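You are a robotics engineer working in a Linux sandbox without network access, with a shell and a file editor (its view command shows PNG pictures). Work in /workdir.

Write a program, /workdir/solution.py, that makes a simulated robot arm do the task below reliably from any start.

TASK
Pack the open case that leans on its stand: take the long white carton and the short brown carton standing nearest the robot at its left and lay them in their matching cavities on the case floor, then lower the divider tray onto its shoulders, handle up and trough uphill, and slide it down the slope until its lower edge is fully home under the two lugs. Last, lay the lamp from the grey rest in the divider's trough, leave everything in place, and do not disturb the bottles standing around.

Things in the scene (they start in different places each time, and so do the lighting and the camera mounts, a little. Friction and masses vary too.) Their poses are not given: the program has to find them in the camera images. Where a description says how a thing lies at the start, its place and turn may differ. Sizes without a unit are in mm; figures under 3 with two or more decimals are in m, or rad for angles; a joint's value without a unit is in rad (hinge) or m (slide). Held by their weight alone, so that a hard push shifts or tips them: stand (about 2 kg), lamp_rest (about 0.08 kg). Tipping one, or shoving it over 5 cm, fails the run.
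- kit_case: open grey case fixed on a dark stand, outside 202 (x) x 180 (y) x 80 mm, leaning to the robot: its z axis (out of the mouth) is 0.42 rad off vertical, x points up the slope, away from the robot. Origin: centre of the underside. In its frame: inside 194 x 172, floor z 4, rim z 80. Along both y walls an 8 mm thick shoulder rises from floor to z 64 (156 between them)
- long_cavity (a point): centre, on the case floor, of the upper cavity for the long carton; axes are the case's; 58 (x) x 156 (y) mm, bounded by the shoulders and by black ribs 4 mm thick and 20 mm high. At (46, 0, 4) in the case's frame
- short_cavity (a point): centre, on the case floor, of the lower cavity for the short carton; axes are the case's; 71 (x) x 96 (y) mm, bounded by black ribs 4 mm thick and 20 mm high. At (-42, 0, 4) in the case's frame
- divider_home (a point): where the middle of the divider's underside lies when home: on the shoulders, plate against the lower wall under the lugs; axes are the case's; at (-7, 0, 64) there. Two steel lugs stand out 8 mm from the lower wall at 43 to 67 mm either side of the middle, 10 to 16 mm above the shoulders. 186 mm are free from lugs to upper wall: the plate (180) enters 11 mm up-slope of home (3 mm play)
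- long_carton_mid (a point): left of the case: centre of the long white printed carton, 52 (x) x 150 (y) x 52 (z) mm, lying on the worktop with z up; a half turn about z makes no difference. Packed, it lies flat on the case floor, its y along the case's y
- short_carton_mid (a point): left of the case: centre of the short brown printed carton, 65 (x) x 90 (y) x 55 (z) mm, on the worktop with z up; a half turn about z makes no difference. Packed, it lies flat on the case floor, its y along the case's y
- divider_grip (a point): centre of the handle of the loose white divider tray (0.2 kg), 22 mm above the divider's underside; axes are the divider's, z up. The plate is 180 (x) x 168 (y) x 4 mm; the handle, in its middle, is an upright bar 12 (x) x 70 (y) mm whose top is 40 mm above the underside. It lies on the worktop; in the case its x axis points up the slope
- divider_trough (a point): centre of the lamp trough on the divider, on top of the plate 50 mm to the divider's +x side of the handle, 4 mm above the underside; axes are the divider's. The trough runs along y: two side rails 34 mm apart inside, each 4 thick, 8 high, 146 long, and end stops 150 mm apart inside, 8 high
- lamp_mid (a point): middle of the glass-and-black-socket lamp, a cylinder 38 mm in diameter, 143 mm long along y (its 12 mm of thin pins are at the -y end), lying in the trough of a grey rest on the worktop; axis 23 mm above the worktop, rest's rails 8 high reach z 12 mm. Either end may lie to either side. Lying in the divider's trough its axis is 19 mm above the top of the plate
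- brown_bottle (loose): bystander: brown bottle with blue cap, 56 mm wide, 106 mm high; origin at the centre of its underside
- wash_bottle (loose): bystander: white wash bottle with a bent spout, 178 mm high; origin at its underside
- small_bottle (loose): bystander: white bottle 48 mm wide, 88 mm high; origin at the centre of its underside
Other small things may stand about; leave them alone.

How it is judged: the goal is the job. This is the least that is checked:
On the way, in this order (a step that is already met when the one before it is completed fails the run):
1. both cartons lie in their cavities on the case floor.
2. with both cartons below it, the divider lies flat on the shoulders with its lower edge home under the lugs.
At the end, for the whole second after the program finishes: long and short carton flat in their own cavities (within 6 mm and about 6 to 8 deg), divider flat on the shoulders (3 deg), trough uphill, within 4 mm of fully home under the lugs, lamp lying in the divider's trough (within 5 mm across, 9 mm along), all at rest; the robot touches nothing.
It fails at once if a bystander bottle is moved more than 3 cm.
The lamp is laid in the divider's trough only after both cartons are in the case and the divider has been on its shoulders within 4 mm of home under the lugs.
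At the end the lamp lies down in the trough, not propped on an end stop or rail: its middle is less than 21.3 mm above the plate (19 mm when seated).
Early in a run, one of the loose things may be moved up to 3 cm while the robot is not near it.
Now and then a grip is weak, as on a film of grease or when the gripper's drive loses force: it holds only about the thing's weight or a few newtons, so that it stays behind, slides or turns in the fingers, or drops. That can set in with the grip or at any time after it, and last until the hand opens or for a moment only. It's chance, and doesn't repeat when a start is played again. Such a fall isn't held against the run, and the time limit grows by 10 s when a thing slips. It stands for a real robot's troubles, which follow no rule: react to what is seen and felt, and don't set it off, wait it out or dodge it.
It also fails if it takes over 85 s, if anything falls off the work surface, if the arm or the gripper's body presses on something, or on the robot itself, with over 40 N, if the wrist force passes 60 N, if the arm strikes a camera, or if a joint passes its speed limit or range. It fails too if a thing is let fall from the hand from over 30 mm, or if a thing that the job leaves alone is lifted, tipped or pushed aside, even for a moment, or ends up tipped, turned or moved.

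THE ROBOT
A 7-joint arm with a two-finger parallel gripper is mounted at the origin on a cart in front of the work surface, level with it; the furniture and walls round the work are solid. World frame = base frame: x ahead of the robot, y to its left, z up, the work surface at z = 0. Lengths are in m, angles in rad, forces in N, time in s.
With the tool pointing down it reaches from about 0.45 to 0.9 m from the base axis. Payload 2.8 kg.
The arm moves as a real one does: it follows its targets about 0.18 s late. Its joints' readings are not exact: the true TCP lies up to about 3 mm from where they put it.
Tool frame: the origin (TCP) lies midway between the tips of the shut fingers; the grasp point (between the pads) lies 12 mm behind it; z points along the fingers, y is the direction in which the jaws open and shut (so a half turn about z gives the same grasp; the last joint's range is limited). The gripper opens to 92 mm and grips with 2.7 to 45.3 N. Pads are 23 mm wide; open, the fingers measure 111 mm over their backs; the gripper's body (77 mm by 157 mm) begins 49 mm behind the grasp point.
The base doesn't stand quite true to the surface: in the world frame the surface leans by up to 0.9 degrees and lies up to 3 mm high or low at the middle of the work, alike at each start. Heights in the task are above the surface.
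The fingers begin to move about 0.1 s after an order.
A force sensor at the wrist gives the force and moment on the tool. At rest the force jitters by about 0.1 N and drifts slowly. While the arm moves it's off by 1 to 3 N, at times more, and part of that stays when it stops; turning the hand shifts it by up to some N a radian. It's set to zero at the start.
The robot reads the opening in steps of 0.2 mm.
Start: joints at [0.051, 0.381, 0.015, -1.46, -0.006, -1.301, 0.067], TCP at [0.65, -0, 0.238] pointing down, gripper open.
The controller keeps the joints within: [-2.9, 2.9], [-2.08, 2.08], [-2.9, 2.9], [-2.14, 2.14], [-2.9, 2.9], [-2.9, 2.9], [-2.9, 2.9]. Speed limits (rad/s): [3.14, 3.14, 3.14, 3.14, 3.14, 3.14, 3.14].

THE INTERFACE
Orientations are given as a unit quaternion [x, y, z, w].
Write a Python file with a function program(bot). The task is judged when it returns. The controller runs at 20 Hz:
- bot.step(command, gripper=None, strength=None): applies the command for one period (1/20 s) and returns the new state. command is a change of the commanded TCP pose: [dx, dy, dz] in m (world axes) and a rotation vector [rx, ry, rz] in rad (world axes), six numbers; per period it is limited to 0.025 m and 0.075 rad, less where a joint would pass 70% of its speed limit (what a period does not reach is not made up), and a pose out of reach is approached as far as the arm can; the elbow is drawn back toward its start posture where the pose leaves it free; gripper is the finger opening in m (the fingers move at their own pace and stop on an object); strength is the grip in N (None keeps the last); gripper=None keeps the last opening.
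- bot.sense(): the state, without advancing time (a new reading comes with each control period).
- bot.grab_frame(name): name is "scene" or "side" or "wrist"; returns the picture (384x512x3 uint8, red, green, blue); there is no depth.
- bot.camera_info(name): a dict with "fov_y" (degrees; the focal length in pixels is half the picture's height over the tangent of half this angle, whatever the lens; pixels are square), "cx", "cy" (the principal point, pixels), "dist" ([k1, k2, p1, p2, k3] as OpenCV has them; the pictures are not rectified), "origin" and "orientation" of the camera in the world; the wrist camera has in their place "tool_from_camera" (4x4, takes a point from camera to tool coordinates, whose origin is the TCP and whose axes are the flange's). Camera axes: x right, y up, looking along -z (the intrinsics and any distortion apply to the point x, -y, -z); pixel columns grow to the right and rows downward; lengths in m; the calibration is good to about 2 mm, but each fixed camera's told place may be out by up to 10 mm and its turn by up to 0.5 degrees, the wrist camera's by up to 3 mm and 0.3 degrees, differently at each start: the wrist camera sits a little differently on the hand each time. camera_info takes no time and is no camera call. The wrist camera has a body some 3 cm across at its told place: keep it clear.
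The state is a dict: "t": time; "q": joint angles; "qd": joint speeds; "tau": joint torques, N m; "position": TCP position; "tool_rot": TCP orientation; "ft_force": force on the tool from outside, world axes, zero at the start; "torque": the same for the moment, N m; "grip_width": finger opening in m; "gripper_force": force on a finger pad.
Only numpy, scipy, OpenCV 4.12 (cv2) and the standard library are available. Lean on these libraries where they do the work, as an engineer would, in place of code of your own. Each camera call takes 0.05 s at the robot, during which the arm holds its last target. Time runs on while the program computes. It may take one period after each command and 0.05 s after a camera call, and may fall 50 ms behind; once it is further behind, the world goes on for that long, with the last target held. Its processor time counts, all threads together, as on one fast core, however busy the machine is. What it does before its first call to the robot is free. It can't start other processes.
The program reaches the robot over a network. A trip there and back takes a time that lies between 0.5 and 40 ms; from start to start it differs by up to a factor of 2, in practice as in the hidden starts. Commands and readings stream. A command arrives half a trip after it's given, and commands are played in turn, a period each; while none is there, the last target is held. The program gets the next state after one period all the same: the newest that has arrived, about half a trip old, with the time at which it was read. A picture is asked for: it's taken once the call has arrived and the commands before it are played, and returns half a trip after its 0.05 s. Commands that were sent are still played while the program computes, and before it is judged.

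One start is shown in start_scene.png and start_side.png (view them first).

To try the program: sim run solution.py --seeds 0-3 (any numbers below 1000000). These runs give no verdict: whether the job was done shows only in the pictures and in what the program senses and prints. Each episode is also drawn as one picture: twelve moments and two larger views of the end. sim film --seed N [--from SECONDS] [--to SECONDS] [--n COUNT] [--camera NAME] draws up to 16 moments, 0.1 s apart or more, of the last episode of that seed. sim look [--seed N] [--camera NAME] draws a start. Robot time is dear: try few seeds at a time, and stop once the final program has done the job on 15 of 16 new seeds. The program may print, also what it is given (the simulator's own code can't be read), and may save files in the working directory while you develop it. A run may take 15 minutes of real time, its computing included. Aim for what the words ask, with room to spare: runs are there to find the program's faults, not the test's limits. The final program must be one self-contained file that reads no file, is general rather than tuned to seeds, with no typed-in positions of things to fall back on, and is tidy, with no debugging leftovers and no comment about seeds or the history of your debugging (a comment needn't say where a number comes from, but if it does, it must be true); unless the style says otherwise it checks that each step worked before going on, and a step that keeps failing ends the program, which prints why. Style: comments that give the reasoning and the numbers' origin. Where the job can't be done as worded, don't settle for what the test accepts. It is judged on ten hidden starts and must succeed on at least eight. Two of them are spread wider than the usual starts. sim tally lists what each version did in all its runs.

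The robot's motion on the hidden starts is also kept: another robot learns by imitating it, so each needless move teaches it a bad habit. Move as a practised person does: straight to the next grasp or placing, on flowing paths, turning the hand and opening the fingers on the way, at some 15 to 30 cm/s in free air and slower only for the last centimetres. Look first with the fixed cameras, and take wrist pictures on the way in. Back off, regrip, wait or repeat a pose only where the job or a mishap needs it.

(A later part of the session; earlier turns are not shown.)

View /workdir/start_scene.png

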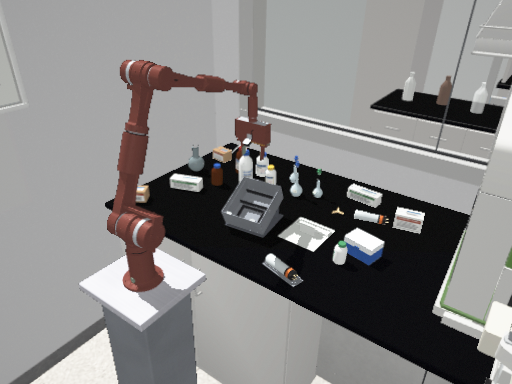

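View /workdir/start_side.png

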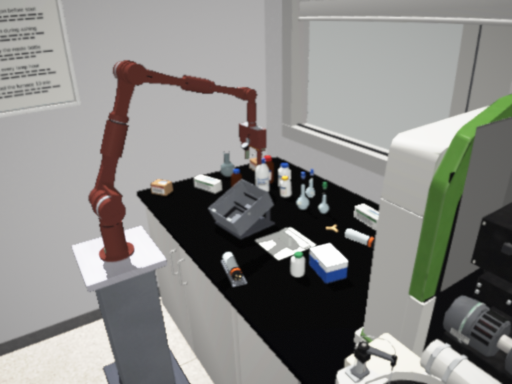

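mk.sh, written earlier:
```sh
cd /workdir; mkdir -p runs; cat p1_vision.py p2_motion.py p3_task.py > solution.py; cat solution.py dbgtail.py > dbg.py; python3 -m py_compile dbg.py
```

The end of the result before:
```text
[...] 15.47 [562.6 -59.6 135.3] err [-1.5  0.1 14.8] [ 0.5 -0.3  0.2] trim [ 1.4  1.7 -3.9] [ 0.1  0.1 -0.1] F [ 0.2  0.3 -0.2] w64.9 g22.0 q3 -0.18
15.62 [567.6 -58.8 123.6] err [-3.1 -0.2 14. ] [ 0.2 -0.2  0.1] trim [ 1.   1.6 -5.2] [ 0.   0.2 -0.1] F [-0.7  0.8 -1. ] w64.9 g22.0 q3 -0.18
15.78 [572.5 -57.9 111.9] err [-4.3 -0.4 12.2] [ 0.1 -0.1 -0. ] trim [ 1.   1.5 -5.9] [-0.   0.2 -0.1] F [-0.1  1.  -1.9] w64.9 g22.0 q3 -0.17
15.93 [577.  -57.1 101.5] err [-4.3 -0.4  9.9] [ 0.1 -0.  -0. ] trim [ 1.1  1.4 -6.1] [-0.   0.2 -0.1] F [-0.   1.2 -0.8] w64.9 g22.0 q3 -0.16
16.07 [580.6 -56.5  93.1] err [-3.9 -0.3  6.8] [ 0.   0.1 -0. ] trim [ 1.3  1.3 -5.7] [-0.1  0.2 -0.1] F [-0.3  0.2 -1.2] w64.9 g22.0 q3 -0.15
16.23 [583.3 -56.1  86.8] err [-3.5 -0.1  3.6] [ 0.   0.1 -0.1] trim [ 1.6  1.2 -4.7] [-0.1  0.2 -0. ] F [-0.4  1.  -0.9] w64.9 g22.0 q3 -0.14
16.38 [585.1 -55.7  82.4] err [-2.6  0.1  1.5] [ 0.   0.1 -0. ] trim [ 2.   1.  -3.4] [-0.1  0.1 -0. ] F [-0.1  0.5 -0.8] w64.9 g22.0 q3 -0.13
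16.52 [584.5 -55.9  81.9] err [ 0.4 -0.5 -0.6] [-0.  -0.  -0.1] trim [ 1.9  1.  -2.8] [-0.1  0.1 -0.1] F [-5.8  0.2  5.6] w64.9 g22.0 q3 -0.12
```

```bash
cd /workdir; cat > lag.py <<'E'
import pickle,sys,numpy as np
from scipy.optimize import least_squares
from scipy import signal
np.set_printoptions(precision=4,suppress=True,linewidth=200)
for i in range(4):
    info,L,pics=pickle.load(open(f'd/sv{i}.pkl','rb'));t=np.array([l[0]['t'] for l in L]);C=np.array([l[1] for l in L]);P=np.array([l[0]['position'] for l in L])
    tt=np.arange(0,t[-1]+.1,.002)
    # command k ramps in over the period ending at t[k]
    U=C[0]+sum(np.clip((tt[:,None]-t[k]+.05)/.05,0,1)*(C[k]-C[k-1]) for k in range(1,len(t)))
    def f(x,order):
        num,den=([1],[x[1],1]) if order==1 else ([x[3],1],[x[2],x[1],1]) if order==2 else (np.polymul([x[3],1],[1]),np.polymul([x[2],x[1],1],[x[4],1]))
        b,a=signal.bilinear(num,den,500);y=signal.lfilter(b,a,U-U[0],axis=0)+U[0]
        r=P-np.stack([np.interp(t-x[0],tt,y[:,k]) for k in range(3)],1);r=r[t>1];return (r-np.median(r,0)).ravel()*1e3
    for o,x0 in ((1,[.06,.12]),(2,[.03,.15,.005,0.]),(3,[.03,.15,.005,.5,.5])):
        r=least_squares(f,x0,args=(o,),x_scale=.01);print(i,o,r.x,r.fun.std().round(2),np.abs(r.fun).max().round(2))
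E
python3 lag.py
```

```text
0 1 [0.1211 0.0678] 0.77 3.87
0 2 [ 0.0865  0.102   0.0033 -0.0001] 0.75 3.2
0 3 [0.084  0.1018 0.004  0.7196 0.7242] 0.74 3.04
1 1 [0.1303 0.0674] 0.77 3.36
1 2 [ 0.0963  0.1004  0.0031 -0.0007] 0.75 3.04
1 3 [0.0918 0.1018 0.004  0.5623 0.5676] 0.74 2.94
2 1 [0.1306 0.0671] 0.77 3.36
2 2 [ 0.0975  0.0997  0.003  -0.0002] 0.75 3.11
2 3 [0.095  0.0995 0.0037 0.6626 0.6672] 0.74 2.98
3 1 [0.1211 0.0679] 0.79 3.86
3 2 [0.085  0.1039 0.0035 0.0003] 0.77 3.23
3 3 [0.0828 0.1033 0.0041 0.9709 0.9757] 0.76 3.06
scipy/optimize/_lsq/trf.py:527: RuntimeWarning: overflow encountered in dot
  cost_new = 0.5 * np.dot(f_new, f_new)
```

```bash
cd /workdir; python3 - <<'E'
s=open('p2_motion.py').read()
s=s.replace("DELAY, LAG = 0.06, 0.12  # the arm's 0.18 s, as dead time and a first-order lag","DELAY, LAG = 0.12, 0.068  # dead time and first-order lag, fitted to logged moves")
s=s.replace('self.sent[-4:]','self.sent[-5:]').replace('state["t"] - self.DELAY + self.PERIOD / 2','state["t"] - self.DELAY - elapsed / 2')
s=s.replace("* 0.25 / (1 + (np.linalg.norm(behind) / 0.012) ** 2)","* 0.25 / (1 + (np.linalg.norm(behind) / 0.008) ** 2)")
open('p2_motion.py','w').write(s)

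s=open('p1_vision.py').read()
s=s.replace('''    def __init__(self, boxes):
''','''    def __init__(self, boxes, tint=GREY):
        self.tint = tint  # the mix of red, green and blue in which it stands out
''')
s=s.replace('''LIGHT, DARK, TOP = range(3)
''','''LIGHT, DARK, TOP = range(3)
GREY = (1 / 3, 1 / 3, 1 / 3)
WARM = (1.2, 0.0, -1.2)  # brown stands out from white and grey alike
''')
s=s.replace('''def carton_shape(*size):''','''def carton_shape(size, tint):''').replace("shape = Blocks([box])","shape = Blocks([box], tint)")
s=s.replace("carton_shape(52, 150, 52)","carton_shape((52, 150, 52), GREY)").replace("carton_shape(65, 90, 55)","carton_shape((65, 90, 55), WARM)")
s=s.replace('''        self.grey = cv2.GaussianBlur(self.rgb @ np.float32([1 / 3] * 3), (0, 0), 0.6)
        self.free = np.zeros(self.grey.shape, np.uint8)''','''        self.tones = {}
        self.free = np.zeros(rgb.shape[:2], np.uint8)''')
s=s.replace('''    def slopes(self, blur):''','''    def tone(self, tint):
        if tint not in self.tones:
            mixed = np.maximum(cv2.transform(self.rgb, np.float32([tint])), 0)
            self.tones[tint] = cv2.GaussianBlur(mixed, (0, 0), 0.6 if tint == GREY else 1.0)
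        return self.tones[tint]

    def slopes(self, tint, blur):''').replace("np.sqrt(self.grey + 10)","np.sqrt(self.tone(tint) + 10)")
s=s.replace("def nearest_edges(self, uv,","def nearest_edges(self, tint, uv,").replace("sample(self.grey,","sample(self.tone(tint),").replace("view.nearest_edges(uv","view.nearest_edges(shape.tint, uv").replace("view.slopes(blur)","view.slopes(shape.tint, blur)").replace("np.log(view.grey + 10)","np.log(view.tone(GREY) + 10)")
open('p1_vision.py','w').write(s)

s=open('p3_task.py').read()
a=s.index('    def measure_in_hand');b=s.index('    # ---- moving about')
s=s[:a]+'''    def measure_in_hand(self, view, thing, first=False):
        """Update where the thing sits in the fingers; returns the change, or None if it is not
        made out. The jaws leave it free only to slide along the pads and turn about their axis.
        The first picture has the black worktop behind it; later ones overrule it only if clear."""
        loose = (0.005, 0.002, 0.003, 0.005, 0.03, 0.005)
        T, axes = view.tool @ thing.in_hand, view.tool[:3, :3]
        if first:
            match = fit(view, thing.shape, T, loose, reaches=(10, 6, 3, 2), axes=axes)
        else:
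            match = fit(view, thing.shape, T, np.multiply(loose, 0.15), reaches=(4, 3, 2), axes=axes)
        if match.agree < 0.8:
            pivot = view.tool @ frame(-Z * 0.012)
            poses = [pivot @ frame(R=turn(Y * a)) @ inv(pivot) @ T for a in span(0.7, 0.1)]
            shifts = grid(span(0.018, 0.003), span(0.002, 0.002), np.arange(-0.009, 0.022, 0.003)) @ axes.T
            moved = best_of(fit(view, thing.shape, T, loose, reaches=(8, 5, 3, 2), axes=axes)
                            for T in search(view, thing.shape, poses, shifts, 3, keep=3))
            if moved.agree > max(match.agree + 0.15, 0.6 if first else 0.8):
                match = moved
        if match.agree < 0.5:
            return None
        now = inv(view.tool) @ match.pose
        change, thing.in_hand = difference(now, thing.in_hand), now
        return change

'''+s[b:]
s=s.replace("change = self.measure_in_hand(view, thing)\n","change = self.measure_in_hand(view, thing, first=True)\n")
s=s.replace('''        self.until_within(0.07)
        view = arm.look()
        measure(view, True)
        arm.steer(self.hand_for(thing, seat(), height))
        arm.finish(early=0.15)''','''        self.until_within(0.035)
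        view = arm.look()
        measure(view, True)
        arm.steer(self.hand_for(thing, seat(), height))
        arm.finish()''')
s=s.replace("height = RIM + 0.012 - HOME","height = RIM + 0.010 - HOME")
open('p3_task.py','w').write(s)
E
sh mk.sh; sim run dbg.py --seeds 1-1; python3 an.py 1;  python3 st.py 1 20.8 26 2
```

View /workdir/pics/a.png

```text
seed 1: ran (25.88 s)
  peaks (forces smoothed over 0.04 s; joint_speed as a share of its limit): {'wrist_N': 11.67, 'joint_speed': 0.39}
  printed:
    24.6 s: the divider does not slide home
    exit
    run 1
seed 1 drawn, picture: /workdir/pics/film_22_1.png
1 run
2 0.2 
3 2.0  | long w [626.  185.2  30.5] [-14.5   0.7  -0.5] a1.00 s1.00
4 2.4  | long w [625.9 184.3  30. ] [-15.    0.7  -0.4] a1.00 s1.00
5 4.6  | long hand [-1.3 -1.5  1.6] [-0.1  0.1 -0.1] a1.00 s0.38
6 5.4  | case w [637.3 -56.   57.5] [ 10.1 -23.3  -0.1] a0.73 s0.33
7 6.0  | long hand [-1.2 -1.4  1.4] [-0.1  0.2 -0.1] a0.84 s0.37 | case w [636.5 -54.6  57.2] [ 10.  -23.3  -0.1] a0.91 s0.48
8 8.7  | case w [636.4 -54.6  59. ] [  9.9 -23.3  -0.1] a0.83 s0.54 | long incase [43.1  0.4 30.6] [-0.1 -0.1 -0.2] a1.00 s0.71
9 10.3  | short w [469.7 280.9  35. ] [-18.7   0.5  -0.5] a0.89 s1.00
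10 10.6  | short w [469.  281.3  32.8] [-19.1   0.6  -0.4] a1.00 s1.00
11 12.8  | short hand [-1.6 -1.5  3.4] [ 0.1  0.5 -0. ] a1.00 s0.49
12 14.0  | case w [637.5 -56.4  58.6] [ 10.1 -23.3  -0.1] a0.68 s0.25
13 14.5  | short hand [-1.8 -1.5  3.4] [ 0.1  0.5 -0. ] a1.00 s0.50 | case w [636.8 -54.9  58.4] [  9.9 -23.3  -0.1] a0.94 s0.48
14 17.4  | case w [637.5 -55.4  58.8] [ 10.  -23.3  -0.1] a0.88 s0.36 | short incase [-45.3   0.7  30.1] [-0.1 -0.2  0.1] a1.00 s0.81
15 18.7  | div w [ 582.6 -327.7    6.5] [-9.   0.6 -0.4] a1.00 s0.52
16 19.0  | div w [ 584.  -324.2    6.9] [-8.7  0.6 -0.5] a1.00 s0.76
17 21.1  | div hand [-0.6 -1.5 11.4] [-0.1 -0.2 -0.1] a1.00 s0.65
18 22.0 
19 22.5  | div hand [-0.8 -1.4 11.5] [-0.1 -0.2 -0.1] a1.00 s0.65 | case w [638.  -55.2  58.7] [ 10.  -23.3  -0.1] a0.64 s0.24
3.5917 press None [ 17.4 236.  -34.3]
7.8333 press [-5.2  1.   5.5] [46.7  0.4 30.6]
11.775 press None [-107.3  359.6   22.5]
16.575 press [-4.1  0.   7. ] [-41.4  -0.   30.2]
20.1583 press None [-106.6 -255.5    3.9]
23.8083 press [-4.8  0.   6.8] [ 5.3 -0.2 62.8]
24.5583 press [ 4.4 -0.5 -1.7] [-0.5 -0.9 62.8]
20.81 [ 584.2 -324.2   61. ] err [ -1.9   0.9 -32.7] [ 0.1  0.2 -0. ] trim [ 0.1  0.8 -0.1] [-0.   0.1 -0. ] F [-0.1  0.4 -2.6] w11.8 g32.0 q3 -0.13
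20.91 [ 584.5 -320.3   87.5] err [ -3.3  -2.3 -44. ] [ 0.2  0.7 -0.3] trim [ 0.2  0.8 -0.1] [-0.   0.1 -0. ] F [-0.9  0.4 -2.9] w11.8 g32.0 q3 -0.13
21.01 [ 585.2 -308.9  115.4] err [ -1.5 -13.8 -50.1] [-0.2  1.2 -1. ] trim [ 0.2  0.7 -0.1] [-0.   0.1 -0. ] F [ 2.   0.5 -2.5] w11.8 g32.0 q3 -0.13
21.19 [ 587.5 -274.5  156.5] err [ -2.4 -34.7 -40.7] [-0.6  2.9 -2.5] trim [ 0.2  0.8 -0.1] [-0.   0.1 -0. ] F [-0.4  1.2 -0.9] w11.8 g32.0 q3 -0.11
21.29 [ 589.4 -247.3  171.8] err [ -1.7 -50.8 -36.3] [-1.1  3.8 -3.5] trim [ 0.2  0.8 -0.2] [-0.   0.1 -0. ] F [ 1.1 -0.6 -2.5] w11.8 g32.0 q3 -0.11
21.39 [ 591.6 -216.8  178.1] err [ -4.4 -58.3 -21.6] [-1.1  4.9 -4.1] trim [ 0.2  0.8 -0.2] [-0.   0.1 -0. ] F [-0.8  0.5 -1.2] w11.8 g32.0 q3 -0.10
21.49 [ 593.9 -184.9  178.1] err [ -3.9 -62.4  -6.4] [-1.2  5.1 -4.4] trim [ 0.2  0.8 -0.2] [-0.   0.1 -0. ] F [ 0.1  0.4 -1.5] w11.8 g32.0 q3 -0.08
21.59 [ 596.2 -153.4  178.1] err [ -3.9 -63.4   0.3] [-1.2  5.3 -4.4] trim [ 0.2  0.8 -0.2] [-0.   0.1 -0. ] F [-0.3  0.2 -1.3] w11.8 g32.0 q3 -0.07
21.69 [ 598.4 -124.2  178.1] err [ -3.8 -61.1   2.4] [-1.2  5.2 -4.3] trim [ 0.2  0.9 -0.2] [-0.   0.1  0. ] F [ 0.3  1.  -0.7] w11.8 g32.0 q3 -0.05
21.79 [600.2 -99.1 178.1] err [ -3.3 -55.2   3. ] [-1.1  4.7 -3.8] trim [ 0.2  0.9 -0.3] [-0.   0.1  0. ] F [ 0.1  1.2 -1.2] w11.8 g32.0 q3 -0.03
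21.89 [601.9 -74.2 177.9] err [ -2.7 -49.8   3.4] [-0.9  4.5 -3.4] trim [ 0.2  0.9 -0.3] [-0.   0.1  0. ] F [-1.1  0.6 -1.2] w11.8 g32.0 q3 -0.02
22.07 [602.7 -61.9 170.2] err [ -1.1 -21.9  10.9] [-0.4  2.1 -1.4] trim [ 0.1  1.  -0.5] [-0.   0.1 -0. ] F [ 0.8  1.4 -1.1] w11.8 g32.0 q3 0.00
22.18 [602.8 -60.8 161.3] err [ -0.3 -10.8  16.9] [-0.2  1.  -0.6] trim [ 0.1  1.1 -0.6] [-0.   0.1 -0. ] F [-0.1  1.9 -1.6] w11.8 g32.0 q3 0.01
22.27 [602.8 -60.8 155. ] err [-0.1 -3.4 17.2] [-0.   0.3 -0.1] trim [ 0.1  1.2 -0.9] [-0.   0.1 -0. ] F [ 0.2  1.2 -1. ] w11.8 g32.0 q3 0.01
22.38 [602.8 -60.8 154.1] err [ 0.4 -0.8 11.2] [ 0.  -0.1  0.1] trim [ 0.   1.2 -1.8] [-0.   0.1 -0. ] F [-0.1  0.7 -1.4] w11.8 g32.0 q3 0.01
22.56 [603.4 -60.6 153.1] err [-0.1  0.8  3.7] [ 0.1 -0.1  0.2] trim [-0.2  0.7 -2.8] [-0.1  0.1 -0.1] F [ 0.1  1.  -1.1] w11.8 g32.0 q3 0.01
22.66 [604.4 -60.3 151.2] err [-0.9  0.   3.3] [ 0.1 -0.1  0.1] trim [-0.3  0.6 -2.7] [-0.1  0.2 -0.1] F [-0.1  0.9 -1.1] w11.8 g32.0 q3 0.01
22.76 [605.5 -60.  148.5] err [-1.6 -0.9  3.6] [ 0.  -0.1  0. ] trim [-0.4  0.7 -2.4] [-0.1  0.2 -0.1] F [ 0.2  0.8 -1.1] w11.8 g32.0 q3 0.01
22.86 [606.8 -59.8 145.5] err [-2.3 -1.8  4.2] [-0.  -0.  -0.1] trim [-0.4  1.1 -2.2] [-0.1  0.2 -0.1] F [ 0.4  1.3 -1. ] w11.8 g32.0 q3 0.00
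22.96 [608.2 -59.6 142.3] err [-2.9 -2.7  4.6] [-0.1 -0.  -0.2] trim [-0.3  1.6 -1.9] [-0.   0.2 -0. ] F [ 0.2  1.  -0.9] w11.8 g32.0 q3 0.00
23.06 [609.4 -59.4 139.5] err [-3.  -1.7  4.4] [-0.   0.  -0.2] trim [-0.1  1.8 -1.7] [-0.   0.2  0. ] F [-0.3  1.4 -1.3] w11.8 g32.0 q3 0.00
23.16 [610.6 -59.1 136.6] err [-3.1 -0.7  4.4] [-0.   0.1 -0.1] trim [ 0.   1.8 -1.5] [-0.   0.2  0. ] F [ 0.1  0.8 -1.5] w11.8 g32.0 q3 0.00
23.26 [611.8 -58.9 133.8] err [-3.2  0.1  4.3] [0.  0.1 0. ] trim [ 0.2  1.7 -1.2] [-0.   0.2  0. ] F [ 0.2  1.  -1.4] w11.8 g32.0 q3 0.00
23.36 [612.6 -58.8 132. ] err [-2.9  0.5  3.1] [0.  0.1 0. ] trim [ 0.4  1.5 -0.9] [-0.   0.1  0. ] F [-0.2  0.8 -1.2] w11.8 g32.0 q3 -0.00
23.46 [613.2 -58.7 130.5] err [-2.3  0.6  2.3] [0.  0.1 0.1] trim [ 0.7  1.2 -0.7] [-0.1  0.1 -0. ] F [-0.   1.1 -1.5] w11.8 g32.0 q3 -0.00
23.56 [613.8 -58.6 129. ] err [-1.4  0.5  2.7] [0.  0.  0.1] trim [ 0.7  1.1 -0.7] [-0.1  0.1 -0. ] F [-0.1  1.2 -1.6] w11.8 g32.0 q3 -0.00
23.66 [614.5 -58.5 127.6] err [-0.8  0.2  3.1] [ 0. -0.  0.] trim [ 0.5  1.  -0.9] [-0.1  0.1 -0. ] F [-0.1  0.8 -1.4] w11.8 g32.0 q3 -0.00
23.76 [615.1 -58.4 126.1] err [-0.5  0.   3.4] [ 0.  -0.1  0. ] trim [ 0.3  1.  -1. ] [-0.1  0.1 -0. ] F [-1.5  1.   0.4] w11.8 g32.0 q3 -0.00
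23.86 [615.  -58.6 129.7] err [ 0.5 -0.2 -0.1] [-0. -0. -0.] trim [ 0.2  1.  -1.3] [-0.1  0.2 -0.1] F [-7.5  1.9  9.3] w11.8 g32.0 q3 -0.01
23.96 [614.9 -58.6 129.9] err [ 0.9 -0.5 -0.1] [-0.  -0.1 -0. ] trim [ 0.2  1.  -1.3] [-0.1  0.2 -0.1] F [-5.7  1.6  6.4] w11.8 g32.0 q3 -0.01
24.06 [614.2 -58.7 129.6] err [ 1.5 -0.4  0.2] [-0.  -0.1 -0. ] trim [ 0.2  1.  -1.3] [-0.1  0.2 -0.1] F [-4.9  1.3  4.8] w11.8 g32.0 q3 -0.01
24.16 [612.  -59.1 128.7] err [3.8 0.  1.2] [-0.  -0.1 -0. ] trim [ 0.2  1.  -1.3] [-0.1  0.2 -0.1] F [-4.3  1.2  4.8] w11.8 g32.0 q3 -0.01
24.26 [609.2 -59.7 127.2] err [6.5 0.6 2.6] [-0.  -0.1 -0. ] trim [ 0.2  1.  -1.3] [-0.1  0.2 -0.1] F [-0.9  1.   1.1] w11.8 g32.0 q3 -0.01
24.36 [607.5 -60.1 125.8] err [6.6 0.8 3.3] [-0.  -0.2  0. ] trim [ 0.2  1.  -1.3] [-0.1  0.2 -0.1] F [-0.5  0.7  1. ] w11.8 g32.0 q3 -0.01
24.46 [606.5 -60.4 124.7] err [5.  0.6 3.3] [-0.  -0.2  0. ] trim [ 0.2  1.  -1.3] [-0.1  0.2 -0.1] F [-0.7  0.8  2.5] w11.8 g32.0 q3 -0.01
24.56 [605.5 -60.7 123.7] err [4.4 0.5 3.5] [-0.  -0.2  0. ] trim [ 0.2  1.  -1.3] [-0.1  0.2 -0.1] F [-0.9  1.   4.2] w11.8 g32.0 q3 -0.01
```

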